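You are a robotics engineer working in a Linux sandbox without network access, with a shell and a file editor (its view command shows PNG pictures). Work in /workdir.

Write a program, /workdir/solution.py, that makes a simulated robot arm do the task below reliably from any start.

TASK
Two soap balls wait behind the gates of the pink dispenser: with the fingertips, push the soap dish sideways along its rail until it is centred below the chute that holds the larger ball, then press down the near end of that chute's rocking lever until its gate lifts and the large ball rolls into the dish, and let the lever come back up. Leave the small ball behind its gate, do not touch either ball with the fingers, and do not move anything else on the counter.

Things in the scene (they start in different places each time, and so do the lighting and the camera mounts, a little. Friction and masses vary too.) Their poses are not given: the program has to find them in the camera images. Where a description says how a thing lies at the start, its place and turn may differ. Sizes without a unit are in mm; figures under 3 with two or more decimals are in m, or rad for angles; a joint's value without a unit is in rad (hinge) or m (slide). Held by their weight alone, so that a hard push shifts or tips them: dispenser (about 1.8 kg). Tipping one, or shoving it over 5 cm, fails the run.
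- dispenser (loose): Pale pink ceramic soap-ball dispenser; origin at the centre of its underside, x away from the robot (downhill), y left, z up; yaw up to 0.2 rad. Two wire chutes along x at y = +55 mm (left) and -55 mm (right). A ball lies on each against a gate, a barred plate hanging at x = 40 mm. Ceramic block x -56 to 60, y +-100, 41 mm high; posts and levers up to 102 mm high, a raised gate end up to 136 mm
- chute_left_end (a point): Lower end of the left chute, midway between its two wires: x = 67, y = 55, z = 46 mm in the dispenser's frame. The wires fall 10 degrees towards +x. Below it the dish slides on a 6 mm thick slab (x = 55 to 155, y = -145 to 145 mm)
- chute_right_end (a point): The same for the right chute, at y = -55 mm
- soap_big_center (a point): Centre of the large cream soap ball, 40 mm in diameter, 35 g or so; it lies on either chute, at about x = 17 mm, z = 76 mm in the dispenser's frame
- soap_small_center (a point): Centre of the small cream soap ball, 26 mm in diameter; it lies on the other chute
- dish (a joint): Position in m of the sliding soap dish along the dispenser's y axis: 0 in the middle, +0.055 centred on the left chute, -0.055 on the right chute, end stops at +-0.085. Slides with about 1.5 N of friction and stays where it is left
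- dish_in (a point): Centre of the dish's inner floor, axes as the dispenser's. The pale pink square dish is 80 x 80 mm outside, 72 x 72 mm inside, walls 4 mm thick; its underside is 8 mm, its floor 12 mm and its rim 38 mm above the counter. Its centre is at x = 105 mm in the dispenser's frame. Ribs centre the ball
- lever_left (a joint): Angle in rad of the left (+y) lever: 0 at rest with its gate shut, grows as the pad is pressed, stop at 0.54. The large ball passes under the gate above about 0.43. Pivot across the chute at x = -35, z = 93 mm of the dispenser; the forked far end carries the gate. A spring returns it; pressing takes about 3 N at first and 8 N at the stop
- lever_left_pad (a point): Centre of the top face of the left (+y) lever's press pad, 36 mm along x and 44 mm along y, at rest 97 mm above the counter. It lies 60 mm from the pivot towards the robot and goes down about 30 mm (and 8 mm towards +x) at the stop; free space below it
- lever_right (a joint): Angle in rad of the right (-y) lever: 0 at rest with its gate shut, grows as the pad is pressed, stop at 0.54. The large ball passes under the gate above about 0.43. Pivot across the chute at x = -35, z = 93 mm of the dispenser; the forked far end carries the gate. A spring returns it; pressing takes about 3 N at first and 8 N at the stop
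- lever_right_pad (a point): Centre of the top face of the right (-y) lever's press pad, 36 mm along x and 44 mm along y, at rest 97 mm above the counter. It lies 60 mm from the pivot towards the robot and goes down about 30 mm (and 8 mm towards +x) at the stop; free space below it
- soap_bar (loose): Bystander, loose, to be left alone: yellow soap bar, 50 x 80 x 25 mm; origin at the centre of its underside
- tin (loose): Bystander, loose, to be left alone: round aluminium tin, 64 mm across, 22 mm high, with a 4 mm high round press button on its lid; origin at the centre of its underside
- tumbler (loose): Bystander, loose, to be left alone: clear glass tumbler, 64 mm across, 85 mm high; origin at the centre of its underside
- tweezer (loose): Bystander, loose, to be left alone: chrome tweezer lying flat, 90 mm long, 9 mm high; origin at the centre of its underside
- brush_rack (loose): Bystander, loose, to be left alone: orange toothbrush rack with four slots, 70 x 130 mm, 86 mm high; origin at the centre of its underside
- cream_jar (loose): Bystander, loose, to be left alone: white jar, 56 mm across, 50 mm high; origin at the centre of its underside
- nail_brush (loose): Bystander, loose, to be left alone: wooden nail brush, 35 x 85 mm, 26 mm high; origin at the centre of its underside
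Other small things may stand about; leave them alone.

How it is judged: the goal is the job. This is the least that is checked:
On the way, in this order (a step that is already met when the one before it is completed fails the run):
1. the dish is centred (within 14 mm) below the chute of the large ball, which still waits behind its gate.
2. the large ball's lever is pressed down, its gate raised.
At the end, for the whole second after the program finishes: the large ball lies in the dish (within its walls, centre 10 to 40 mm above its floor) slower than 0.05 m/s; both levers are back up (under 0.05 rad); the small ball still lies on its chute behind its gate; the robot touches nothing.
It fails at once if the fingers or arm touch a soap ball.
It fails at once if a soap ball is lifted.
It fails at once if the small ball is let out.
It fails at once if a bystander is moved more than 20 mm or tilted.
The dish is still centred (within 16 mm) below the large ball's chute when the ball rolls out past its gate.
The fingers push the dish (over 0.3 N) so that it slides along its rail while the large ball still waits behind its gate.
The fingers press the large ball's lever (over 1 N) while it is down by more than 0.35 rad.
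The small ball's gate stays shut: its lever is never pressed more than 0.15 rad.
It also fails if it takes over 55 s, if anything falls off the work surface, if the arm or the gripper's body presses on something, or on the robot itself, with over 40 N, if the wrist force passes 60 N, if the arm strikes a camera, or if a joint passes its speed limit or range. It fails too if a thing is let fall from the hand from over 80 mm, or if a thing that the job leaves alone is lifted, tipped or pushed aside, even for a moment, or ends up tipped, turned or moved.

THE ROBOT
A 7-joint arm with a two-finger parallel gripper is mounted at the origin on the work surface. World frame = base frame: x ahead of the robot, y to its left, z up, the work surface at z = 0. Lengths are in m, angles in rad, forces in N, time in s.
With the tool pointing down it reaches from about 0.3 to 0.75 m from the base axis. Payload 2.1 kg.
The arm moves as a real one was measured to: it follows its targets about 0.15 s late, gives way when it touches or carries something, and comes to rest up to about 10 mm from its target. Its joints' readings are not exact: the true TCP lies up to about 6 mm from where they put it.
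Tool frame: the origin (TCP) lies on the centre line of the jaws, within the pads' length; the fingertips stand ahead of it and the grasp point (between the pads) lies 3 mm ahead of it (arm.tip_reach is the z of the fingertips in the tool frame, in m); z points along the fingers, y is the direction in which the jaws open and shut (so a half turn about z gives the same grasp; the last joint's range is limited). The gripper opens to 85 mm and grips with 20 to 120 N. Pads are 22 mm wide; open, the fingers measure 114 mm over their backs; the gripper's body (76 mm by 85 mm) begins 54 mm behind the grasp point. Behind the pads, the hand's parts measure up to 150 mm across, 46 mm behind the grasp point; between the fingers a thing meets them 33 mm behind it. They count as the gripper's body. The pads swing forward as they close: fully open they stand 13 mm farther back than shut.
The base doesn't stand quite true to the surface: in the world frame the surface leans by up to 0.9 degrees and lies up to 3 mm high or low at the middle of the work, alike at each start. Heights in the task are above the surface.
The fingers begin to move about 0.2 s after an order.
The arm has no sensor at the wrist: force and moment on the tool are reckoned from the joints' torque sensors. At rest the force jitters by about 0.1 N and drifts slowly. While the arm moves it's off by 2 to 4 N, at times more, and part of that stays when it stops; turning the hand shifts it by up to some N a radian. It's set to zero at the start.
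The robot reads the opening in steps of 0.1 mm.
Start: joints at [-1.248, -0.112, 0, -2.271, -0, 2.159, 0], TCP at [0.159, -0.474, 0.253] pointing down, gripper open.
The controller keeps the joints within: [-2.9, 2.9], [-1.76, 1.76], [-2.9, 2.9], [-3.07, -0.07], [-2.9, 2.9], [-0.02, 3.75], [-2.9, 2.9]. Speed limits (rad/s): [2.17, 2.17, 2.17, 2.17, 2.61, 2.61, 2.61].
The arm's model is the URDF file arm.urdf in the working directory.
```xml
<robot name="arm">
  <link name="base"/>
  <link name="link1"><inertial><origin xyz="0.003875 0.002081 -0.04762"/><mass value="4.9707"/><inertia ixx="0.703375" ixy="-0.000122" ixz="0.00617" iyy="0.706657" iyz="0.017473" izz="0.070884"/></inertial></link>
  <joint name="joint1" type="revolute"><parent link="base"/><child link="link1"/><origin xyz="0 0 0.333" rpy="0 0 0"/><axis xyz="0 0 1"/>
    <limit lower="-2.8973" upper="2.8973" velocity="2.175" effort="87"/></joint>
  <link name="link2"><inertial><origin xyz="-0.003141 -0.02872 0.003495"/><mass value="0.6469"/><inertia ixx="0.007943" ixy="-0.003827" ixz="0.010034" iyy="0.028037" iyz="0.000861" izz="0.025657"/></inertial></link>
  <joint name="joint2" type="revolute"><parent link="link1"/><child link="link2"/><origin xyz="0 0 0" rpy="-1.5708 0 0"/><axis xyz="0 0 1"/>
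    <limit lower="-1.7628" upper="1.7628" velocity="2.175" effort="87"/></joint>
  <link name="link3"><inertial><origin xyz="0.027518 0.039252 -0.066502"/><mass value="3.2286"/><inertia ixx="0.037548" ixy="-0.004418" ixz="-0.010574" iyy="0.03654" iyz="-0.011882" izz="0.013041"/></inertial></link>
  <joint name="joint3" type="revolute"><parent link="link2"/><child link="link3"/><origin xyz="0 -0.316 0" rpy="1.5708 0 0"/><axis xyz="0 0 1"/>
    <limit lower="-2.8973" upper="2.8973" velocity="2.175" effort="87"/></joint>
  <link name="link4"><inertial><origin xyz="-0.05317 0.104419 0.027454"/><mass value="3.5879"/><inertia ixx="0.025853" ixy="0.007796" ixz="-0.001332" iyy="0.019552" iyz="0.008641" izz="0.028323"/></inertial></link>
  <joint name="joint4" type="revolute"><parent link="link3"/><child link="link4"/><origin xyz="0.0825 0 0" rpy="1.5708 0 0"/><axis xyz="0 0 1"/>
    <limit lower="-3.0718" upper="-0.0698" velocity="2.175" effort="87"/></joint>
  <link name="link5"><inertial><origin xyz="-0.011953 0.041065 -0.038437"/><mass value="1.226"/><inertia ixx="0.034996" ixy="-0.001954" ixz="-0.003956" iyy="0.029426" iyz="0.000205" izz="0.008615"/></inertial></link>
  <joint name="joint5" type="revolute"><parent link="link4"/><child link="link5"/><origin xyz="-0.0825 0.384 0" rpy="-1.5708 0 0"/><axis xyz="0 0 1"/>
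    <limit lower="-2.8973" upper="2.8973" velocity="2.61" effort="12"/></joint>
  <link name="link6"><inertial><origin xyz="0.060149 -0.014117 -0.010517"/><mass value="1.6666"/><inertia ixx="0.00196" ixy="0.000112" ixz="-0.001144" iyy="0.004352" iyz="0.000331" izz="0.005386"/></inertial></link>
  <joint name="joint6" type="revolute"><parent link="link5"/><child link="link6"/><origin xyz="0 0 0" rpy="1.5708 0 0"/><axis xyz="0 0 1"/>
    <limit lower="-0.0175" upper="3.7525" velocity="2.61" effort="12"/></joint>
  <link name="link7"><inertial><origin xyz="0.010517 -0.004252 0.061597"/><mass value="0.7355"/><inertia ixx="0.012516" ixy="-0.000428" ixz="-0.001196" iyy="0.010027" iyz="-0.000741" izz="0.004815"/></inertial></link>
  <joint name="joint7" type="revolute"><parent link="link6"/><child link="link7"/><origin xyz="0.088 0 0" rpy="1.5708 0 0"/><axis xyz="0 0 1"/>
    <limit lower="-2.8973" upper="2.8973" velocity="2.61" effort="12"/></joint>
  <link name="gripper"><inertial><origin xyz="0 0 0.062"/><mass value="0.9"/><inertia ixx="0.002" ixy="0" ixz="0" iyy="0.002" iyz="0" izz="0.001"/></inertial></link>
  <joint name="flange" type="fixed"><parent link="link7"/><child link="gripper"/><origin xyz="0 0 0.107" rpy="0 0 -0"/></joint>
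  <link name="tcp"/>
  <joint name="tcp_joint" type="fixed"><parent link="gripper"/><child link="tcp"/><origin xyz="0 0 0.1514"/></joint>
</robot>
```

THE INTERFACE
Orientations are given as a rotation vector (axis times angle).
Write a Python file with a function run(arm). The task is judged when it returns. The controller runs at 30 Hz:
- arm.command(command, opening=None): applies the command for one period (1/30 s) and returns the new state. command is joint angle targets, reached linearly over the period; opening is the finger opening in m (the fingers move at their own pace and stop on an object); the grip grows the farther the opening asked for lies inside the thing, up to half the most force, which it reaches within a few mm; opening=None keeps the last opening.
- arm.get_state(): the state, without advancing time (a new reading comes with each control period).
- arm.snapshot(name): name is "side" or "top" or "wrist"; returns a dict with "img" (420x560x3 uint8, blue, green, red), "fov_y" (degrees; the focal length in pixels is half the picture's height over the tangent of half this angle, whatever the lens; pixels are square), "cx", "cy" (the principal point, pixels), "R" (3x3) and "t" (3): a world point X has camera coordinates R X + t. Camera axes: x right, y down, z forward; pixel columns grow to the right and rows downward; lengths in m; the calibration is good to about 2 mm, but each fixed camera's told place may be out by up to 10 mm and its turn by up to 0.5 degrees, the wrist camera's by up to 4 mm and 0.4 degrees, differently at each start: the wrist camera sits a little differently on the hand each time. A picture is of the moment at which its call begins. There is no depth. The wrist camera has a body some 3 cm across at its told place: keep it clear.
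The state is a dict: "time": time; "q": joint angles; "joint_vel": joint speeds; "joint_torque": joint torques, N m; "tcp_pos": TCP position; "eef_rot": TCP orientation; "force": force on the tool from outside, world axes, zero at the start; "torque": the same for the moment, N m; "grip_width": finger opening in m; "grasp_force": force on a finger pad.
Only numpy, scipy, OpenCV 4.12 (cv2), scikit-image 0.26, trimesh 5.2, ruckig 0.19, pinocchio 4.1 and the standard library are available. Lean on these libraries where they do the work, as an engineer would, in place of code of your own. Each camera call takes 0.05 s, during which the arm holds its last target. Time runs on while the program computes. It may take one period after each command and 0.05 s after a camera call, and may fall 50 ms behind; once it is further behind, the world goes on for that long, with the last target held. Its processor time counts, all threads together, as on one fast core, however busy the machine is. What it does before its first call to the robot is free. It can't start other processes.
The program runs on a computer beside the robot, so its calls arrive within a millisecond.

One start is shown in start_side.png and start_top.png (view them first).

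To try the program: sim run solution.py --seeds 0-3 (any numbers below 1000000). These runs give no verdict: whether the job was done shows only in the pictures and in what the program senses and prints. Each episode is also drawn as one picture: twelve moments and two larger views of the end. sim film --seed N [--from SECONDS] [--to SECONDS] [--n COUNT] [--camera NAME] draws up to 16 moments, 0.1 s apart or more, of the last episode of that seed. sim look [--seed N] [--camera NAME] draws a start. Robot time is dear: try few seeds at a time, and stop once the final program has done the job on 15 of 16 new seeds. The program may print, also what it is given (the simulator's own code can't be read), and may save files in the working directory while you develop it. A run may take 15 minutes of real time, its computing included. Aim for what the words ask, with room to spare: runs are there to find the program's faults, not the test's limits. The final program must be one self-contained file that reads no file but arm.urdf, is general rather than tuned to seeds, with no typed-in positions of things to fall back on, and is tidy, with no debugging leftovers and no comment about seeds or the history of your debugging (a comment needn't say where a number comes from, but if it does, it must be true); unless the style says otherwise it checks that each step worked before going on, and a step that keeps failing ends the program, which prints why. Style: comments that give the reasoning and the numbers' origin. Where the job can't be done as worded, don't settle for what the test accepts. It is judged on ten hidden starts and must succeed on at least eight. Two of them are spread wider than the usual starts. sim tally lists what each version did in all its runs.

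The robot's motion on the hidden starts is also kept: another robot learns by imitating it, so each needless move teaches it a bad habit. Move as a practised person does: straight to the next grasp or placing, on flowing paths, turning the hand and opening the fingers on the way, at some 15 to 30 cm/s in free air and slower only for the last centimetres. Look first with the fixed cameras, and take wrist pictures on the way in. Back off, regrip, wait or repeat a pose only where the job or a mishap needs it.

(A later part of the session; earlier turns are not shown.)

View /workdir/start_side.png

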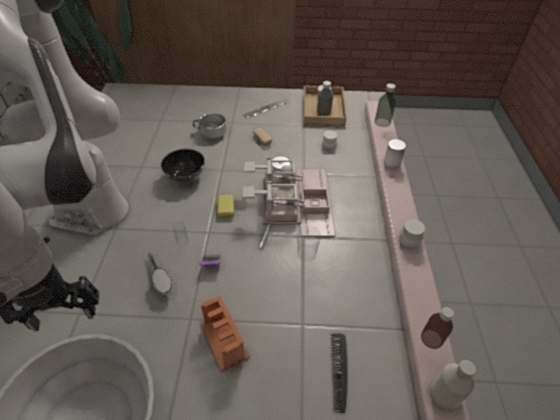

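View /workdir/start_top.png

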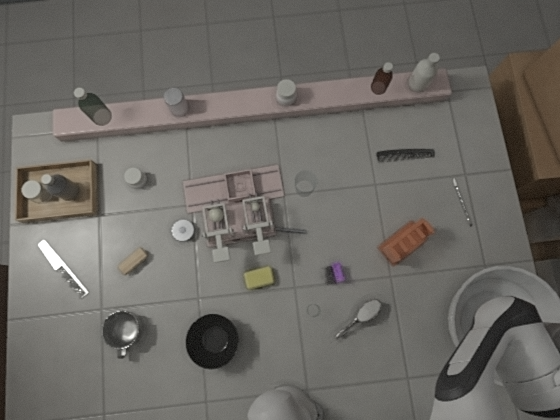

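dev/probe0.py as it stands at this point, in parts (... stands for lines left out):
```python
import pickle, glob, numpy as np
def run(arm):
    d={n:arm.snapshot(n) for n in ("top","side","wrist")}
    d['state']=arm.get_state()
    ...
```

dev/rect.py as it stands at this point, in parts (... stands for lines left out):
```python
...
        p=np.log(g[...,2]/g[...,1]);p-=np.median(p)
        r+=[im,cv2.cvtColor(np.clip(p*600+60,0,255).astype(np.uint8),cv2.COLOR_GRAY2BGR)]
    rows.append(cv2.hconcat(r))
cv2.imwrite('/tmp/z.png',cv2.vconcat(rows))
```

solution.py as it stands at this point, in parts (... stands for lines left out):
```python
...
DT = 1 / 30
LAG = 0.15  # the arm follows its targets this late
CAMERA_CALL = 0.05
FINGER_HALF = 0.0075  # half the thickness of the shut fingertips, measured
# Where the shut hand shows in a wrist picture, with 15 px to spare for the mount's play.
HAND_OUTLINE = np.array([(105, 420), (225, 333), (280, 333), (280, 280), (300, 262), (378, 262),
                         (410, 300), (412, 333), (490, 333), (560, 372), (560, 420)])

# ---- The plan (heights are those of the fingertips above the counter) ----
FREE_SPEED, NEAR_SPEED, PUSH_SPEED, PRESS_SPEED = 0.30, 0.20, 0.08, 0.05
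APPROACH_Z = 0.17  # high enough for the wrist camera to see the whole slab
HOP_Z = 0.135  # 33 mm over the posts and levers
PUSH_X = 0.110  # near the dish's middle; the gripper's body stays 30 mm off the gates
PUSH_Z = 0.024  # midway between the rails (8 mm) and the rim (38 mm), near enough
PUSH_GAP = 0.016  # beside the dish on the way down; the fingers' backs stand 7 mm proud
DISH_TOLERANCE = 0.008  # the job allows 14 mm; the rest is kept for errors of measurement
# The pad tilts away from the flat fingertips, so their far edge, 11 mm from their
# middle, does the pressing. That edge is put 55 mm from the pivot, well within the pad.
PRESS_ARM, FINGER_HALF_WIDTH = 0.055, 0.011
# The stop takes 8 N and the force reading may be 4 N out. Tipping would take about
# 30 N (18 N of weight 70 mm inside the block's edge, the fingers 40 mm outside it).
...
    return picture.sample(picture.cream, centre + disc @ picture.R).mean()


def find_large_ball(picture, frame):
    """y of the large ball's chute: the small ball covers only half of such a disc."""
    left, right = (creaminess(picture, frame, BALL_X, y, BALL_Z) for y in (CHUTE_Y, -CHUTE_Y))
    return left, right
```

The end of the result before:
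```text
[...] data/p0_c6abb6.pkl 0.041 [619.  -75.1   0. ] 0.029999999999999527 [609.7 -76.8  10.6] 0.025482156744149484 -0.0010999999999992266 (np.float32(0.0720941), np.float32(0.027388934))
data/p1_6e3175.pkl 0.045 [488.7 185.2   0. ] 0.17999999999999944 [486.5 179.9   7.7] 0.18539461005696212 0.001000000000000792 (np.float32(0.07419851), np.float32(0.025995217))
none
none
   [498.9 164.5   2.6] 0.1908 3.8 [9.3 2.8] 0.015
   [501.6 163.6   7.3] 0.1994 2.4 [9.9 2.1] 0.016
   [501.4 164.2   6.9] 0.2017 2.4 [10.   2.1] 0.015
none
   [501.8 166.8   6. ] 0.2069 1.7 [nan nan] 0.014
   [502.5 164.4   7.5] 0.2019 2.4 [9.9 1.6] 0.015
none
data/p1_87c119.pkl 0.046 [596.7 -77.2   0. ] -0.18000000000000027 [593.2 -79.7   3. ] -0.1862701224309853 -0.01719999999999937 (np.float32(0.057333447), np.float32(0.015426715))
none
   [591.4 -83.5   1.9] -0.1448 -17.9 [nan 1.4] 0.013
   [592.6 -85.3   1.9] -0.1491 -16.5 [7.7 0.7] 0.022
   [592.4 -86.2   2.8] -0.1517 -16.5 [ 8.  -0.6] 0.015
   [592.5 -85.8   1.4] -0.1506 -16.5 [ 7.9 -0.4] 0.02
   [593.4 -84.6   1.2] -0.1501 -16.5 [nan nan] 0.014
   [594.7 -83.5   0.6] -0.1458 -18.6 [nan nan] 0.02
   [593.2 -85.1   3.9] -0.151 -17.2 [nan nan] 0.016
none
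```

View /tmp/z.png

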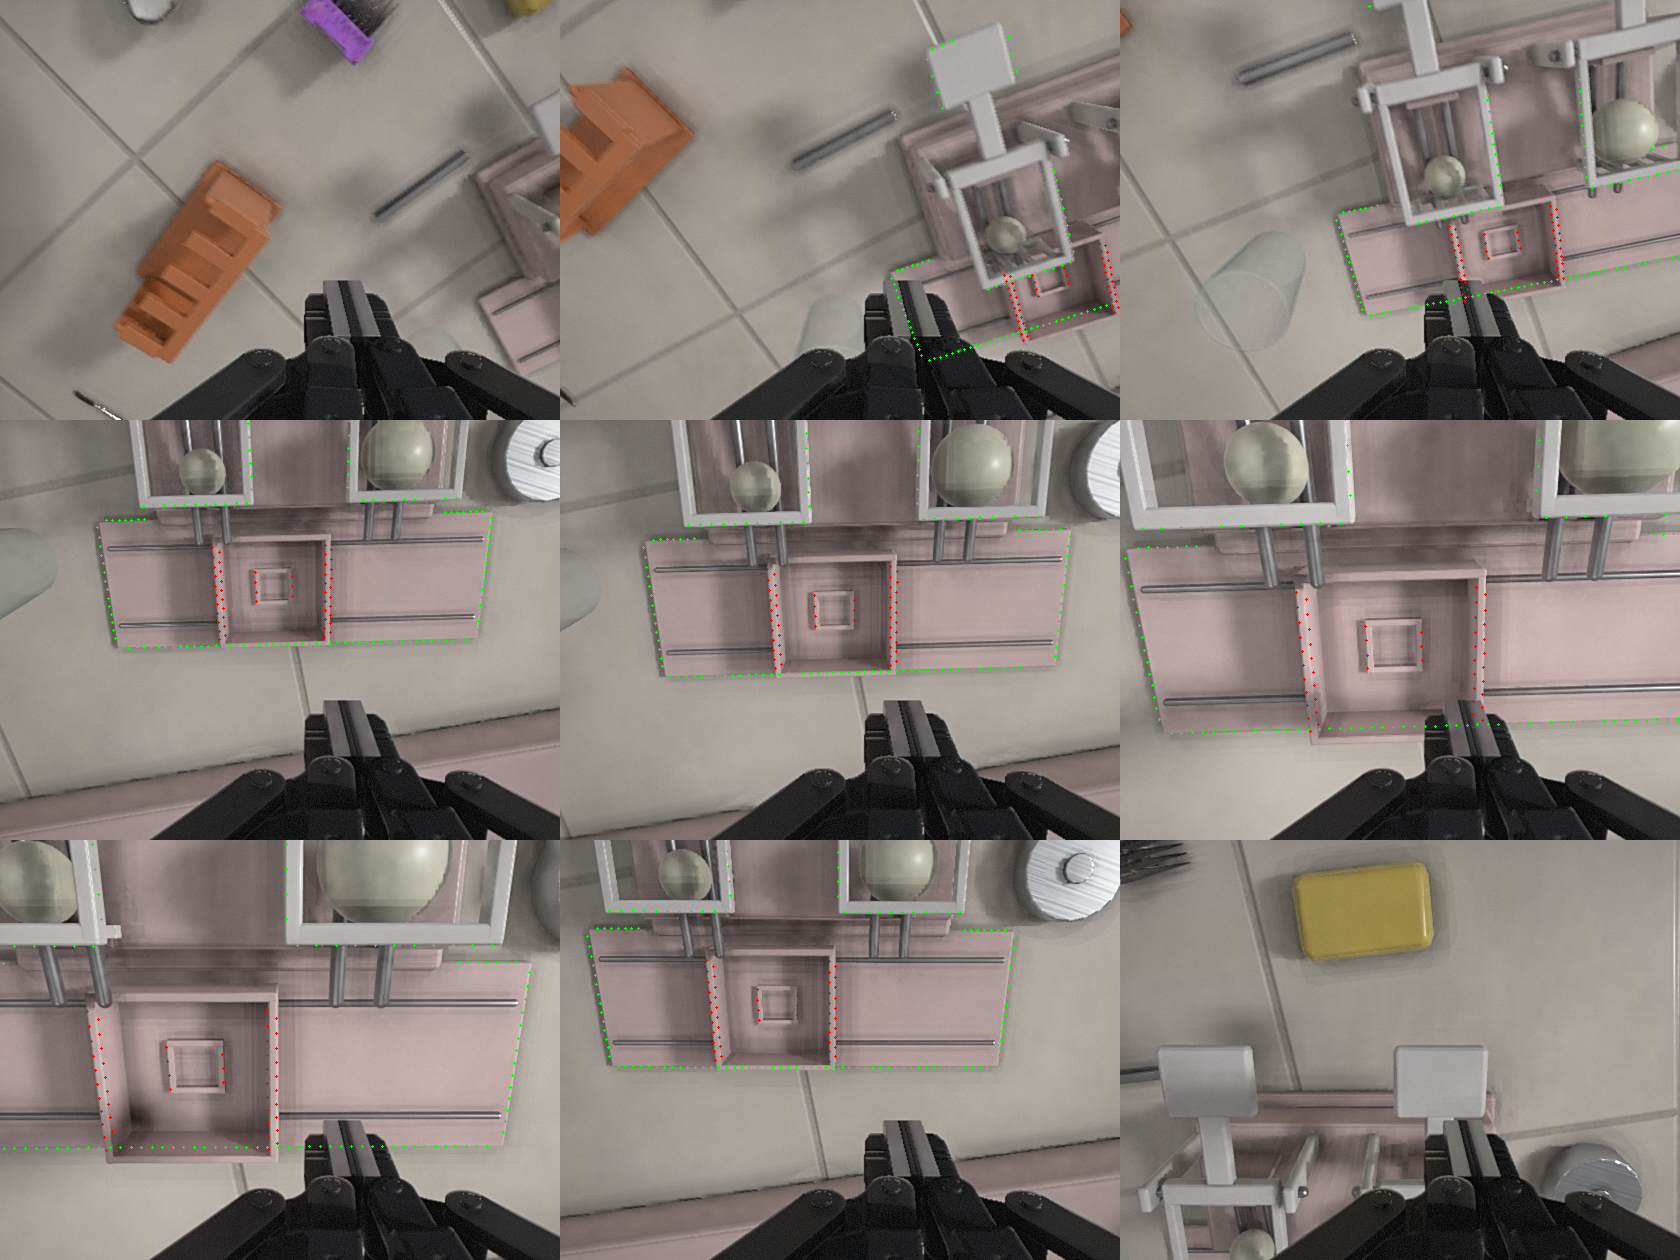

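```bash
cd /workdir; python3 - <<'E'
s=open('solution.py').read()
s=s[:s.index('def find_large_ball')]
s+='''def find_large_ball(picture, frame):
    """y of the large ball's chute: the small ball fills little more than half of the disc."""
    left, right = (creaminess(picture, frame, BALL_X, y, BALL_Z) for y in (CHUTE_Y, -CHUTE_Y))
    if not abs(left - right) > 0.012:  # the two differ by about 0.045
        raise Failure("the top picture does not show which ball is the larger")
    return CHUTE_Y if left > right else -CHUTE_Y


def ball_arrived(before, after, frame, chute):
    """Whether a ball-sized spot in the dish has turned from pink to cream."""
    slack = np.linspace(-0.018, 0.018, 5)  # the fixed camera's aim may be this far out
    gain = max(creaminess(after, frame, DISH_X + dx, chute + dy, BALL_IN_DISH_Z)
               - creaminess(before, frame, DISH_X + dx, chute + dy, BALL_IN_DISH_Z)
               for dx in slack for dy in slack)
    print('gain', round(gain, 3))#DBG
    return gain > 0.08


def lever_is_up(picture, frame, chute):
    """Whether the pad's edges lie where they do at rest."""
    strength = Edges(pad_edges(chute)).response(picture, frame, np.arange(-0.003, 0.003, 0.0005))
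    print('up', np.round(strength.max(axis=1), 2))#DBG
    return np.sum(strength.max(axis=1) > 0.2) >= 3


# ======================================================================== motion

class Hand:
    """Moves the shut, downward fingertips; a pose is (x, y, z, yaw) in the world.

    The path is a sum of straight, jerk-limited strokes. A stroke begun before the last
    one ends rounds the corner, and what a picture teaches is added as one more small
    stroke, so the hand need not stop for either.
    """

    def __init__(self, arm):
        self.arm = arm
        self.model = pin.buildModelFromUrdf("arm.urdf")
        self.data = self.model.createData()
        self.tcp = self.model.getFrameId("tcp")
        self.state = arm.get_state()
        self.q = np.array(self.state["q"])
        x_axis = Rotation.from_rotvec(self.state["eef_rot"]).apply([1, 0, 0])
        self.goal = np.append(self.tip, np.arctan2(x_axis[1], x_axis[0]))
        self.target = self.goal.copy()
        self.strokes = []
        self.clock = 0.0
        # Joint friction leaves the arm up to 10 mm off; `trim` integrates that away.
        self.trim = np.zeros(3)
        self.trimming = True
        self.history = deque([np.append(self.state["time"], self.tip)], maxlen=12)

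    @property
    def tip(self):
        """The fingertips' position according to the joint readings."""
        return self.state["tcp_pos"] + Rotation.from_rotvec(self.state["eef_rot"]).apply(
            [0, 0, self.arm.tip_reach])

    def move(self, goal, speed):
        """Begin a stroke that takes the path's end to `goal`."""
        change = goal - self.goal
        length = max(np.linalg.norm(change[:3]), 0.25 * abs(change[3]))  # 4 rad count as 1 m
        if length < 1e-5:
            return
        limits = InputParameter(1)
        limits.target_position = [length]
        limits.max_velocity, limits.max_acceleration, limits.max_jerk = [speed], [0.9], [5.0]
        profile = Trajectory(1)
        Ruckig(1).calculate(limits, profile)
        self.strokes.append((self.clock, profile, change, length))
        self.goal = goal

    def halt(self):
        """Drop what is left of the strokes."""
        self.goal, self.strokes = self.target.copy(), []

    def step(self, periods=1.0):
        """One control period, in which the path advances by `periods`."""
        self.clock += periods * DT
        self.strokes = [s for s in self.strokes if self.clock < s[0] + s[1].duration]
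        self.target = self.goal - sum(
            change * (1 - profile.at_time(self.clock - start)[0][0] / length)
            for start, profile, change, length in self.strokes)
        self.solve_joints(self.target[:3] + self.trim, self.target[3])
        self.state = self.arm.command(self.q, opening=0.0)
        self.history.append(np.append(self.state["time"], self.target[:3]))
        if self.trimming:
            times, *path = np.transpose(self.history)
            due = np.array([np.interp(self.state["time"] - LAG, times, p) for p in path])
            # A gain of 2.5 / s is about the most that LAG allows without overshoot.
            self.trim = np.clip(self.trim + 2.5 * DT * (due - self.tip), -0.012, 0.012)

    def solve_joints(self, tip, yaw):
        """Newton steps from the last target; joint 3 stays put, which keeps the elbow up."""
        rotation = about_z(yaw) @ np.diag([1.0, -1.0, -1.0])
        position = tip + [0, 0, self.arm.tip_reach]
        moving = [0, 1, 3, 4, 5, 6]
        for _ in range(3):
            jacobian = pin.computeFrameJacobian(self.model, self.data, self.q, self.tcp,
                                                pin.LOCAL_WORLD_ALIGNED)[:, moving]
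            now = pin.updateFramePlacement(self.model, self.data, self.tcp)
            error = np.append(position - now.translation, pin.log3(rotation @ now.rotation.T))
            # A little damping keeps the joints slow when the arm is nearly straight.
            self.q[moving] += np.linalg.solve(jacobian.T @ jacobian + 1e-4 * np.eye(6),
                                              jacobian.T @ error)
        if np.linalg.norm(error[:3]) > 0.005:
            raise Failure("the dispenser is out of reach")

    def follow(self, within):
        """Follow the path until it is `within` this distance of its end."""
        while np.linalg.norm((self.goal - self.target)[:3]) > within:
            self.step()

    def settle(self, seconds=LAG):
        """Finish the path and let the arm catch up."""
        self.follow(0)
        for _ in range(round(seconds / DT)):
            self.step()

    def look(self, camera):
        """Take a picture on the move. The periods before and after make up for the hold."""
        stride = 1 + CAMERA_CALL / DT / 2
        self.step(stride)
        picture = Picture(self.arm.snapshot(camera), wrist=camera == "wrist")
        self.step(stride)
        return picture


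# ======================================================================== the job

class Job:
    """What is known of the scene, and the steps of the task."""

    def __init__(self, hand):
        self.hand = hand
        top = Picture(hand.arm.snapshot("top"))
        rough = find_dispenser(top)
        fitted = fit_dispenser(top, rough, 0.012) or rough
        self.chute = find_large_ball(top, fitted)
        self.dish = find_dish(top, fitted)
        # That camera is too far off to judge height: the dispenser stands on the counter.
        self.frame = Frame(fitted.origin * [1, 1, 0], fitted.yaw)
        self.sighted = False  # by the wrist camera
        print('top', self.frame, self.chute, self.dish)#DBG

    def move(self, x, y, z, speed):
        self.hand.move(self.frame.hand_pose(x, y, z), speed)

    def sight(self):
        """Update the dispenser's pose from a wrist picture; None if it can't be made out.

        The wrist camera shares the errors of the joint readings, so these cancel.
        The top camera is out by up to 10 mm and 0.5 degrees at 1.2 m: with the arm's
        6 mm and the wrist camera's 4 mm, the first search must span over 30 mm.
        """
        picture = self.hand.look("wrist")
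        frame = fit_dispenser(picture, self.frame, 0.010 if self.sighted else 0.036)
        print('sight', round(self.hand.state['time'], 2), frame)#DBG
        if frame is None:
            return None
        self.frame, self.sighted = frame, True
        return picture

    def sight_dish(self):
        """Update the dispenser's pose and the dish's place; say whether that worked."""
        picture = self.sight()
        if picture:
            self.dish = find_dish(picture, self.frame)
            print(' dish', round(self.dish, 4))#DBG
        return picture is not None

    def wait_for_dish(self):
        """If the pictures on the move were no good, look again at rest."""
        self.hand.settle()
        if not any(self.sight_dish() for _ in range(TRIES)):
            raise Failure("the wrist camera cannot make out the dispenser")

    @property
    def push_direction(self):
        return np.sign(self.chute - self.dish)

    def move_beside_dish(self, z, speed):
        behind = DISH_OUTER + FINGER_HALF + PUSH_GAP
        self.move(PUSH_X, self.dish - self.push_direction * behind, z, speed)

    def come_down_beside_dish(self):
        """Swing in and down behind the dish, steering by two wrist pictures."""
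        hand = self.hand
        self.move_beside_dish(APPROACH_Z, FREE_SPEED)
        hand.follow(within=0.05)
        seen = self.sight_dish()
        self.move_beside_dish(APPROACH_Z, NEAR_SPEED)
        if not seen:
            self.wait_for_dish()
        hand.follow(within=0.04)
        self.move_beside_dish(CLEAR_Z, NEAR_SPEED)
        hand.follow(within=0.075)
        self.sight_dish()
        self.move_beside_dish(CLEAR_Z, NEAR_SPEED)
        hand.follow(within=0.02)
        self.move_beside_dish(PUSH_Z, PUSH_SPEED)
        hand.follow(within=0.004)

    def push_dish(self):
        """Push the dish under the chute and lift the fingers away from its wall."""
        hand, direction = self.hand, self.push_direction
        end = self.chute - direction * (DISH_OUTER + FINGER_HALF)
        self.move(PUSH_X, end, PUSH_Z, PUSH_SPEED)
        hand.follow(within=0.025)#DBG
        hand.look("wrist")#DBG
        hand.settle()
        hand.look("wrist")#DBG
        print('pushed', self.frame.to_local(hand.tip), end)#DBG
        self.move(PUSH_X, end - direction * 0.008, HOP_Z, NEAR_SPEED)

    def centre_dish(self):
        """Push until a picture taken on the way to the lever shows the dish centred."""
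        for _ in range(TRIES):
            self.come_down_beside_dish()
            self.push_dish()
            self.hand.follow(within=0.025)
            self.move(PRESS_X, self.chute, HOP_Z, FREE_SPEED)
            self.hand.follow(within=0.19)
            if not self.sight_dish():
                self.move(PUSH_X, self.chute, APPROACH_Z, FREE_SPEED)
                self.wait_for_dish()
            if abs(self.dish - self.chute) < DISH_TOLERANCE:
                return
        raise Failure(f"the dish stays {abs(self.dish - self.chute) * 1000:.0f} mm off the chute")

    def move_with_pad(self, depth, speed):
        """Go to `depth` below the pad's rest; it draws in 8 mm as it goes down 30 mm."""
        self.move(PRESS_X + max(depth, 0) * 0.2, self.chute, LEVER_TOP - depth, speed)

    def release_ball(self):
        """Press the pad to its stop and hold it until the ball shows in the dish."""
        hand = self.hand
        self.move(PRESS_X, self.chute, HOP_Z, FREE_SPEED)
        hand.follow(within=0.07)
        self.sight()
        self.move(PRESS_X, self.chute, HOP_Z, NEAR_SPEED)
        hand.follow(within=0.03)
        self.move_with_pad(-0.010, NEAR_SPEED)
        empty = hand.look("side")
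        hand.follow(within=0.004)
        hand.trimming = False  # from here the arm gives way to the spring, as it should
        idle = hand.state["force"][2]
        for force in PRESS_FORCES:
            self.move_with_pad(PRESS_DEPTH, PRESS_SPEED)
            hand.step()
            while hand.strokes and hand.state["force"][2] - idle < force:
                hand.step()
            hand.halt()
            print('pressed', hand.state['time'], self.frame.to_local(hand.tip), hand.state['force'], idle)#DBG
            deadline = hand.state["time"] + 2.0  # the ball needs about 0.5 s
            while hand.state["time"] < deadline:
                if ball_arrived(empty, hand.look("side"), self.frame, self.chute):
                    return
        raise Failure("the lever was pressed, but no ball came into the dish")

    def let_lever_up(self):
        """Ride up with the pad, so that the gate does not slam, and lift clear."""
        hand = self.hand
        self.move_with_pad(0, PUSH_SPEED)
        hand.follow(within=0.008)
        self.move(PRESS_X, self.chute, PARK_Z, NEAR_SPEED)
        hand.settle()
        if not any(lever_is_up(hand.look("wrist"), self.frame, self.chute) for _ in range(TRIES)):
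            raise Failure("the lever is not seen to have come back up")


def run(arm):
    try:
        job = Job(Hand(arm))
        job.centre_dish()
        try:
            job.release_ball()
        finally:
            job.let_lever_up()
        print("Done: the large ball is in the dish and the lever is up.")
    except Failure as failure:
        print(f"Stopped: {failure}.")
'''
s=s.replace("FINGER_HALF = 0.0075  # half the thickness of the shut fingertips, measured","FINGER_HALF = 0.0145  # shut, from their middle to their backs: (114 - 85) / 2 mm")
s=s.replace("PUSH_Z = 0.024  # midway between the rails (8 mm) and the rim (38 mm), near enough","PUSH_Z = 0.022  # midway between the slab and the rim\nCLEAR_Z = 0.055  # above the rim; the rest of the way down is slow\nPARK_Z = 0.15")
s=s.replace("PUSH_GAP = 0.016  # beside the dish on the way down; the fingers' backs stand 7 mm proud","PUSH_GAP = 0.014  # beside the dish on the way down")
s=s.replace("PRESS_ARM, FINGER_HALF_WIDTH = 0.055, 0.011","PRESS_X = PIVOT_X - 0.055 - 0.011\nPRESS_DEPTH = 0.055")
s=s.replace("PRESS_SPEED = 0.30, 0.20, 0.08, 0.05","PRESS_SPEED = 0.30, 0.20, 0.08, 0.04")
open('solution.py','w').write(s)
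E
cat > dev/mk.py <<'E'
# solution + recorder -> dev/rec.py
s=open('/workdir/solution.py').read().replace('def run(arm):','def _run(arm):')
s+='''
class _Rec:
    def __init__(s,a):s.a=a;s.tip_reach=a.tip_reach;s.log=[];s.pics=[]
    def get_state(s):return s.a.get_state()
    def command(s,q,opening=None):
        st=s.a.command(q,opening);s.log.append((np.array(q),st));return st
    def snapshot(s,n):
        st=s.a.get_state();p=s.a.snapshot(n);s.pics.append((n,st,p));return p
def run(arm):
    import pickle,hashlib
    np.set_printoptions(precision=4,suppress=True)
    r=_Rec(arm)
    try:_run(r)
    finally:
        r.snapshot('side');r.snapshot('top')
        h=hashlib.md5(r.pics[0][2]['img'].tobytes()).hexdigest()[:6];print(h)
        pickle.dump((r.log,r.pics),open('/workdir/data/r_%s.pkl'%h,'wb'))
'''
open('/workdir/dev/rec.py','w').write(s)
E
python3 dev/mk.py; sim run dev/rec.py --seeds 0-1
```

```text
seed 0: ran (12.0 s)
  peaks (forces smoothed over 0.04 s; joint_speed as a share of its limit): {'wrist_N': 19.65, 'joint_speed': 0.52}
  printed:
    top Frame(origin=array([0.5314, 0.0445, 0.    ]), yaw=np.float64(-0.2066494878414064)) -0.055 -0.023499999999999424
    sight 2.7 Frame(origin=array([0.5354, 0.0412, 0.0059]), yaw=np.float64(-0.17236971195025094))
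     dish -0.0242
    sight 3.25 Frame(origin=array([0.5368, 0.0416, 0.0068]), yaw=np.float64(-0.1730377819787021))
     dish -0.0242
    pushed [ 0.1159 -0.0006  0.0185] -0.0005000000000000004
    sight 6.1 Frame(origin=array([0.536 , 0.0416, 0.0062]), yaw=np.float64(-0.16919251537008553))
     dish -0.0536
    sight 6.52 Frame(origin=array([0.5348, 0.0447, 0.0025]), yaw=np.float64(-0.17501605028950623))
    pressed 8.6 [-0.1001 -0.0565  0.0639] [-10.4175  -2.2807  16.5613] 0.29326282886573884
    gain 0.143
    up [0.08 0.1  0.22  nan]
    up [0.08 0.1  0.21  nan]
    up [0.09 0.09 0.22  nan]
    Stopped: the lever is not seen to have come back up.
    694a0c
seed 1: ran (12.5 s)
  peaks (forces smoothed over 0.04 s; joint_speed as a share of its limit): {'wrist_N': 20.49, 'joint_speed': 0.45}
  printed:
    top Frame(origin=array([0.4865, 0.1799, 0.    ]), yaw=np.float64(0.18539461005696212)) 0.055 0.001000000000000792
    sight 2.8 Frame(origin=array([0.5049, 0.1661, 0.0035]), yaw=np.float64(0.18267529520785572))
     dish 0.0038
    sight 3.35 Frame(origin=array([0.4989, 0.1638, 0.0056]), yaw=np.float64(0.198954375364889))
     dish 0.0017
    pushed [0.1105 0.0017 0.023 ] 0.0005000000000000004
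    sight 6.5 Frame(origin=array([0.5006, 0.1648, 0.0066]), yaw=np.float64(0.20181710819442372))
     dish 0.0507
    sight 6.92 None
    pressed 9.0667 [-0.099   0.0538  0.0618] [-4.0514  3.4328 18.9481] 1.8409307713598628
    gain 0.178
    up [0.1 0.1 0.1 nan]
    up [0.12 0.1  0.08  nan]
    up [0.07 0.11 0.1   nan]
    Stopped: the lever is not seen to have come back up.
    6e3175
seed 0 drawn, picture: /workdir/pics/film_8_0.png
seed 1 drawn, picture: /workdir/pics/film_8_1.png
2 run
```

View /workdir/pics/film_8_0.png

```bash
cd /workdir; cat > dev/show.py <<'E'
import sys,pickle,cv2,numpy as np
sys.path.insert(0,'.')
from solution import *
np.set_printoptions(precision=1,suppress=True,linewidth=200)
log,pics=pickle.load(open(f'data/r_{sys.argv[1]}.pkl','rb'))
I=[]
for n,st,p in pics[1:13]:
    im=p['img'].copy();cv2.putText(im,f"{n} {st['time']:.2f}",(5,20),0,.6,(0,255,255),1);I.append(im)
while len(I)%3:I.append(I[0]*0)
cv2.imwrite('/tmp/z.png',cv2.vconcat([cv2.hconcat(I[i:i+3]) for i in range(0,len(I),3)]))
if len(sys.argv)>2:
    f=Frame(np.array(eval(sys.argv[2])[:3]),eval(sys.argv[2])[3])
    m=pin.buildModelFromUrdf('arm.urdf');D=m.createData();pv=None
    for q,s in log[::3]:
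        pin.framesForwardKinematics(m,D,q);c=f.to_local(D.oMf[m.getFrameId('tcp')].translation-[0,0,.022])
        R=Rotation.from_rotvec(s['eef_rot']);t=f.to_local(s['tcp_pos']+R.apply([0,0,.022]))
        v=0 if pv is None else np.linalg.norm(t-pv[0])/(s['time']-pv[1]);pv=(t,s['time'])
        print(f"{s['time']:.2f}",c*1e3,t*1e3,f"v={v:.2f}",s['force']@about_z(f.yaw),np.degrees(R.apply([0,0,1])[:2]))
E
python3 dev/show.py 694a0c "[.536,.0416,.0062,-.172]"
```

View /tmp/z.png

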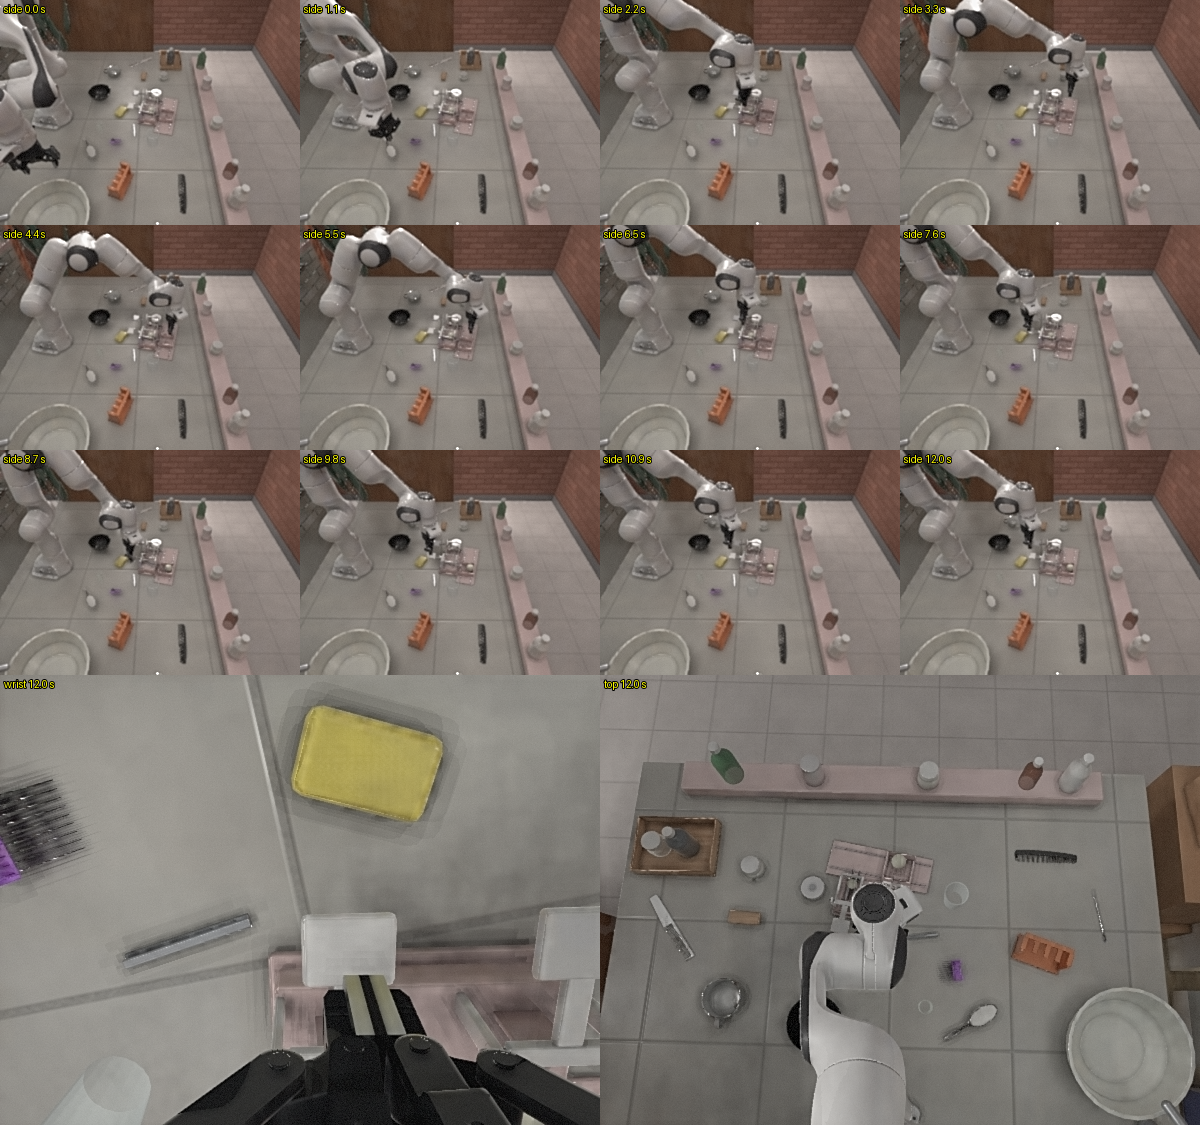

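```text
0.08 [-283.7 -572.3  224.9] [-283.8 -572.3  224.9] v=0.00 [ 0.  -0.1  0.1] [-0.  0.]
0.18 [-282.7 -570.7  224.8] [-283.8 -572.3  224.9] v=0.00 [0. 0. 0.] [-0.  0.]
0.28 [-278.2 -563.5  224.1] [-283.8 -572.1  224.7] v=0.00 [-0.2 -1.   0.1] [-0.   0.1]
0.38 [-268.8 -548.7  222.7] [-281.7 -569.5  223.3] v=0.04 [-1.6 -1.9  0.7] [-0.1  0.2]
0.48 [-255.  -526.6  221.1] [-274.  -560.6  220.1] v=0.12 [-2.  -2.2 -1.8] [-0.3  0.6]
0.58 [-239.4 -500.7  219.6] [-260.  -543.   216.6] v=0.23 [-2.9 -1.3 -2.1] [-0.5  1.1]
0.68 [-224.2 -474.5  218.4] [-242.3 -517.6  214.6] v=0.31 [-2.5 -0.5 -1.5] [-0.8  1.3]
0.78 [-209.7 -448.9  216.9] [-225.  -488.9  214.2] v=0.34 [-2.2  1.1 -0.3] [-1.1  1.4]
0.88 [-195.2 -424.2  214.8] [-210.8 -460.7  214.3] v=0.32 [-1.7 -1.   0.2] [-1.2  1.3]
0.98 [-180.  -400.1  212.1] [-198.8 -434.1  213.7] v=0.29 [-1.1  0.3 -0.4] [-1.4  1.3]
1.08 [-163.8 -376.2  209. ] [-186.6 -409.   212. ] v=0.28 [-2.8 -0.8 -0.3] [-1.6  1.3]
1.18 [-146.9 -352.1  205.8] [-172.2 -384.9  209.3] v=0.28 [-2.7  0.2 -0.2] [-1.6  1.1]
1.28 [-129.7 -327.7  202.7] [-156.5 -360.7  206.4] v=0.29 [-2.9 -1.3  0.6] [-1.5  0.8]
1.38 [-112.3 -303.2  199.5] [-141.  -335.7  205. ] v=0.29 [-2.9  0.5 -2. ] [-1.3  0.5]
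1.48 [ -94.9 -278.6  196.1] [-125.5 -310.5  203.6] v=0.30 [-3.2 -1.  -0.6] [-1.   0.2]
1.58 [ -77.3 -254.   192.5] [-110.5 -285.3  200.4] v=0.29 [-3.4 -0.2 -0.4] [-0.7  0. ]
1.68 [ -59.5 -229.3  189.2] [ -94.5 -260.8  197. ] v=0.30 [-4.3 -0.2 -0.9] [-0.5 -0.1]
1.78 [ -41.8 -204.5  186. ] [ -77.4 -236.6  193.9] v=0.30 [-4.  -0.7 -0.4] [-0.3 -0.2]
1.88 [ -24.4 -179.3  183. ] [ -59.8 -212.3  190.8] v=0.30 [-3.7 -0.9 -1.5] [-0.2 -0.2]
1.98 [  -7.5 -154.   180.1] [ -42.3 -187.6  187.8] v=0.30 [-3.1 -0.2 -1.2] [-0.1 -0.1]
2.08 [   9.2 -128.5  177.4] [ -25.4 -162.6  184.8] v=0.30 [-4.9 -1.7 -1.3] [-0.  -0.1]
2.18 [  25.6 -103.   174.7] [  -8.7 -137.4  182. ] v=0.30 [-4.4 -1.1 -0.8] [ 0. -0.]
2.28 [ 41.9 -77.5 172.1] [   8.1 -112.   179.4] v=0.31 [-5.7 -0.3 -0.4] [0.2 0. ]
2.38 [ 58.  -52.  169.6] [ 25.  -86.6 176.8] v=0.31 [-5.6 -1.8 -2. ] [0.6 0.1]
2.48 [ 73.8 -26.6 167. ] [ 42.2 -61.2 174. ] v=0.31 [-4.5 -2.7 -1.9] [1.  0.1]
2.58 [ 88.9  -1.8 164.6] [ 59.6 -35.5 171.2] v=0.31 [-3.7 -1.7 -0.2] [1.6 0.3]
2.73 [106.1  26.4 162. ] [ 83.2   2.9 167. ] v=0.30 [-4.1 -1.3 -1.3] [1.9 0.5]
2.83 [112.8  36.7 160.6] [ 95.2  23.3 163.8] v=0.24 [-4.9 -1.9 -0.5] [1.8 0.6]
2.93 [115.8  39.9 155.3] [104.6  37.1 161.1] v=0.17 [-3.7 -0.4 -0.6] [1.6 0.6]
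3.03 [116.   40.  141.5] [110.8  42.8 157.6] v=0.09 [-3.8 -0.6 -0.3] [1.3 0.6]
3.13 [115.1  40.1 122.7] [112.1  41.7 148.9] v=0.09 [-3.1 -2.4  0.4] [0.7 0.5]
3.28 [114.8  40.9  93. ] [107.4  38.3 123.4] v=0.17 [-5.5 -2.1  0.4] [-1.   0.3]
3.38 [116.3  42.6  74. ] [106.6  38.6 103.1] v=0.20 [-5.1 -2.6  0.7] [-1.5  0.3]
3.48 [117.4  44.   59.9] [106.9  39.9  82.2] v=0.21 [-6.8 -1.4  0.6] [-1.6  0.3]
3.58 [118.2  44.9  49.9] [107.6  41.6  64. ] v=0.18 [-5.9 -1.6 -1. ] [-1.6  0.3]
3.68 [119.   45.4  42.3] [108.   42.8  51.2] v=0.13 [-5.6 -2.  -1.5] [-1.5  0.3]
3.78 [119.6  45.7  35.2] [108.8  43.5  44. ] v=0.07 [-5.4 -2.5 -1. ] [-1.3  0.3]
3.88 [120.   45.9  27.9] [109.7  43.8  39.2] v=0.05 [-5.2 -3.  -0. ] [-1.3  0.3]
3.98 [120.2  45.2  23.8] [110.   43.9  33.8] v=0.05 [-6.1 -2.1  0.5] [-1.2  0.3]
4.08 [120.4  40.1  22.6] [110.2  43.8  27.6] v=0.06 [-6.  -1.1 -0.2] [-1.3  0.3]
4.18 [120.5  32.3  21.9] [110.9  41.8  23.6] v=0.05 [-5.8 -0.2 -0.7] [-1.2  0.3]
4.28 [120.4  24.1  21.7] [112.5  35.7  22.7] v=0.06 [-5.  -0.7 -1.2] [-1.2 -0. ]
4.43 [119.7  11.8  21.7] [115.4  23.6  22.5] v=0.08 [-6.8  0.2 -1.4] [-1.2 -0.2]
4.53 [118.4   3.7  21.8] [116.2  16.8  21.8] v=0.07 [-6.1 -0.   1. ] [-1.3 -0.2]
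4.63 [117.   -0.3  22.1] [116.8   9.3  20.6] v=0.08 [-6.9  0.1  1. ] [-1.4 -0.2]
4.73 [115.4  -1.2  22.7] [117.3   2.6  19.3] v=0.07 [-6.1 -0.6  1. ] [-1.3 -0.2]
4.83 [113.8  -1.5  23.6] [117.3  -0.4  18.9] v=0.03 [-5.  -0.9 -0.5] [-1.3 -0.2]
4.98 [112.2  -1.5  24.5] [116.5  -0.6  19.2] v=0.01 [-4.5 -0.4 -1.9] [-1.1 -0.2]
5.08 [110.9  -1.3  27.3] [115.7  -0.7  19.6] v=0.01 [-4.2 -0.6 -1.8] [-1.  -0.2]
5.18 [109.7  -0.6  36.4] [114.6  -0.7  20.7] v=0.02 [-5.5 -1.9 -2.1] [-1.  -0.2]
5.28 [108.8   0.6  53.3] [114.6  -0.6  25. ] v=0.04 [-5.9 -3.1 -2.7] [-0.8 -0.1]
5.38 [107.6   2.1  73.7] [117.9   0.3  37. ] v=0.13 [-5.5 -1.5 -2. ] [ 0.1 -0.1]
5.48 [105.6   3.6  94.5] [120.3   2.   57. ] v=0.20 [-4.6 -2.6 -2.8] [ 0.8 -0. ]
5.58 [103.2   5.  114.4] [119.7   3.9  81.1] v=0.24 [-5.2 -2.6 -1.7] [1. 0.]
5.68 [100.9   5.9 129.8] [116.6   5.6 104.7] v=0.24 [-4.8 -3.5 -1.3] [1. 0.]
5.78 [ 96.3   5.3 136.8] [112.6   6.6 124.1] v=0.20 [-4.9 -1.8 -0.2] [1. 0.]
5.88 [ 85.2   2.2 137.2] [107.8   6.5 135.8] v=0.13 [-3.6 -1.5  0.2] [0.8 0. ]
5.98 [ 66.2  -3.5 136.1] [ 99.5   4.7 137.4] v=0.09 [-3.5 -1.3  1. ] [0.4 0. ]
6.13 [ 26.5 -15.5 136.2] [ 71.7  -1.6 129.1] v=0.20 [-5.5 -2.7 -2.9] [-1.7 -0.1]
6.23 [ -2.7 -25.1 137.6] [ 48.8  -7.9 126.9] v=0.24 [-3.1 -2.7 -1.8] [-2.6 -0.1]
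6.33 [-31.5 -34.3 139.6] [ 21.4 -16.8 128.2] v=0.29 [-3.6 -0.8 -1. ] [-3.  -0.2]
6.43 [-66.4 -45.  141.1] [ -8.8 -27.  131.7] v=0.32 [-4.3 -2.1 -0.3] [-3.3 -0.1]
6.58 [-96.7 -53.7 140.7] [-55.1 -41.3 136.4] v=0.32 [-5.2 -1.3 -0.1] [-3.3 -0.1]
6.73 [-108.3  -54.6  132.8] [-92.2 -50.9 137.6] v=0.26 [-5.1 -2.1 -0.8] [-3. -0.]
6.83 [-108.7  -54.3  122.1] [-107.3  -53.8  135.3] v=0.16 [-6.6 -2.4 -0.7] [-2.5 -0. ]
6.93 [-106.   -53.7  111.8] [-114.2  -55.1  128.3] v=0.10 [-6.  -1.2  0.4] [-1.9  0. ]
7.03 [-104.   -53.2  106.1] [-115.3  -55.3  119.8] v=0.09 [-6.1 -2.9 -1.2] [-1.4  0. ]
7.13 [-103.5  -53.2  102.9] [-113.1  -54.9  112. ] v=0.08 [-6.3 -1.4  0.4] [-1.1  0. ]
7.23 [-102.8  -53.2   98.9] [-111.7  -54.7  105.5] v=0.07 [-5.1 -0.7 -0.6] [-1.1  0. ]
7.33 [-102.1  -53.2   95. ] [-110.8  -54.5  101.3] v=0.04 [-5.  -2.3 -0.8] [-1.  0.]
7.43 [-101.5  -53.2   91. ] [-110.   -54.4   98.3] v=0.03 [-4.5 -2.7 -0.6] [-1.  0.]
7.53 [-100.8  -53.2   87.1] [-109.3  -54.3   95.3] v=0.03 [-3.8 -1.9 -0.2] [-0.9  0. ]
7.63 [-100.1  -53.2   83.1] [-108.9  -54.2   91.8] v=0.03 [-5.4 -0.8  2.1] [-1.  0.]
7.73 [-99.5 -53.2  79.2] [-108.9  -54.2   89. ] v=0.03 [-6.   0.5  2.5] [-1.  0.]
7.83 [-98.8 -53.2  75.2] [-108.8  -54.2   86.3] v=0.03 [-6.2  0.2  3.6] [-1.1 -0. ]
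7.93 [-98.1 -53.2  71.3] [-108.5  -54.1   82.9] v=0.03 [-5.9  0.4  3.5] [-1.1 -0. ]
8.03 [-97.5 -53.2  67.4] [-108.   -54.1   79.2] v=0.04 [-6.5 -0.2  4.5] [-1.1 -0. ]
8.13 [-96.8 -53.2  63.4] [-107.3  -53.9   75.5] v=0.04 [-6.5 -0.2  5. ] [-1. -0.]
8.23 [-96.1 -53.2  59.5] [-106.5  -53.8   71.9] v=0.04 [-7.1 -1.7  6.1] [-1. -0.]
8.33 [-95.5 -53.2  55.5] [-105.4  -53.6   68.6] v=0.04 [-7.2 -3.5  7.6] [-0.9 -0. ]
8.43 [-94.8 -53.2  51.6] [-104.3  -53.5   65.4] v=0.03 [-7.5 -4.   7.8] [-0.8 -0. ]
8.53 [-94.1 -53.2  47.6] [-102.9  -53.4   62.2] v=0.03 [-6.5 -3.2  7.9] [-0.7 -0. ]
8.63 [-93.7 -53.2  45. ] [-101.6  -53.3   59.9] v=0.03 [-14.4  -5.1  22.4] [-0.6 -0. ]
8.78 [-93.7 -53.2  45.3] [-101.1  -53.3   60.2] v=0.00 [-10.7  -4.   16. ] [-0.6 -0. ]
8.88 [-94.4 -53.2  48.7] [-101.1  -53.3   60.2] v=0.00 [-10.8  -4.1  16. ] [-0.6 -0. ]
8.98 [-95.9 -53.2  56. ] [-101.1  -53.3   60.2] v=0.00 [-11.6  -4.3  15.7] [-0.6 -0. ]
9.08 [-97.5 -53.2  63.8] [-100.8  -53.3   60.5] v=0.00 [-11.   -4.5  10.8] [-0.5 -0. ]
9.18 [-99.1 -53.2  71.7] [-100.5  -53.2   61.1] v=0.01 [-10.5  -4.1   5.5] [-0.4 -0. ]
9.28 [-100.7  -53.2   79.5] [-99.9 -53.1  63.7] v=0.03 [-9.9 -4.   5.1] [-0.3 -0. ]
9.38 [-102.3  -53.2   87.4] [-99.8 -53.   69.9] v=0.06 [-8.5 -2.9  2.4] [-0.2 -0. ]
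9.48 [-103.6  -53.2   94.1] [-100.1  -53.1   78.5] v=0.09 [-7.8 -4.   1.5] [-0.1  0. ]
9.58 [-104.   -53.2   99.7] [-100.8  -53.2   87.3] v=0.09 [-8.3 -4.9  2. ] [-0.1  0. ]
9.68 [-104.   -53.2  110.4] [-100.3  -53.1   94.6] v=0.07 [-5.3 -3.9 -0.8] [0.2 0. ]
9.78 [-104.   -53.2  125.1] [-99.5 -52.9 100.5] v=0.06 [-5.3 -4.4 -2.2] [0.5 0. ]
9.88 [-104.   -53.2  139. ] [-98.6 -52.7 110. ] v=0.10 [-5.4 -3.6 -1.6] [0.6 0. ]
9.98 [-104.   -53.2  147. ] [-97.  -52.4 124.6] v=0.15 [-5.  -4.2 -0.8] [0.7 0. ]
10.08 [-104.   -53.2  148.9] [-96.8 -52.3 138.9] v=0.14 [-5.2 -1.1 -0.1] [0.8 0.1]
10.18 [-104.   -53.2  148.9] [-98.5 -52.6 146.9] v=0.08 [-4.4 -1.6 -0. ] [0.8 0.1]
10.28 [-104.   -53.2  148.9] [-99.6 -52.8 148.4] v=0.02 [-3.6 -2.2 -1.2] [0.7 0.1]
10.48 [-104.   -53.2  148.9] [-100.7  -53.   147.6] v=0.01 [-4.1 -1.8 -0.7] [0.6 0.1]
```

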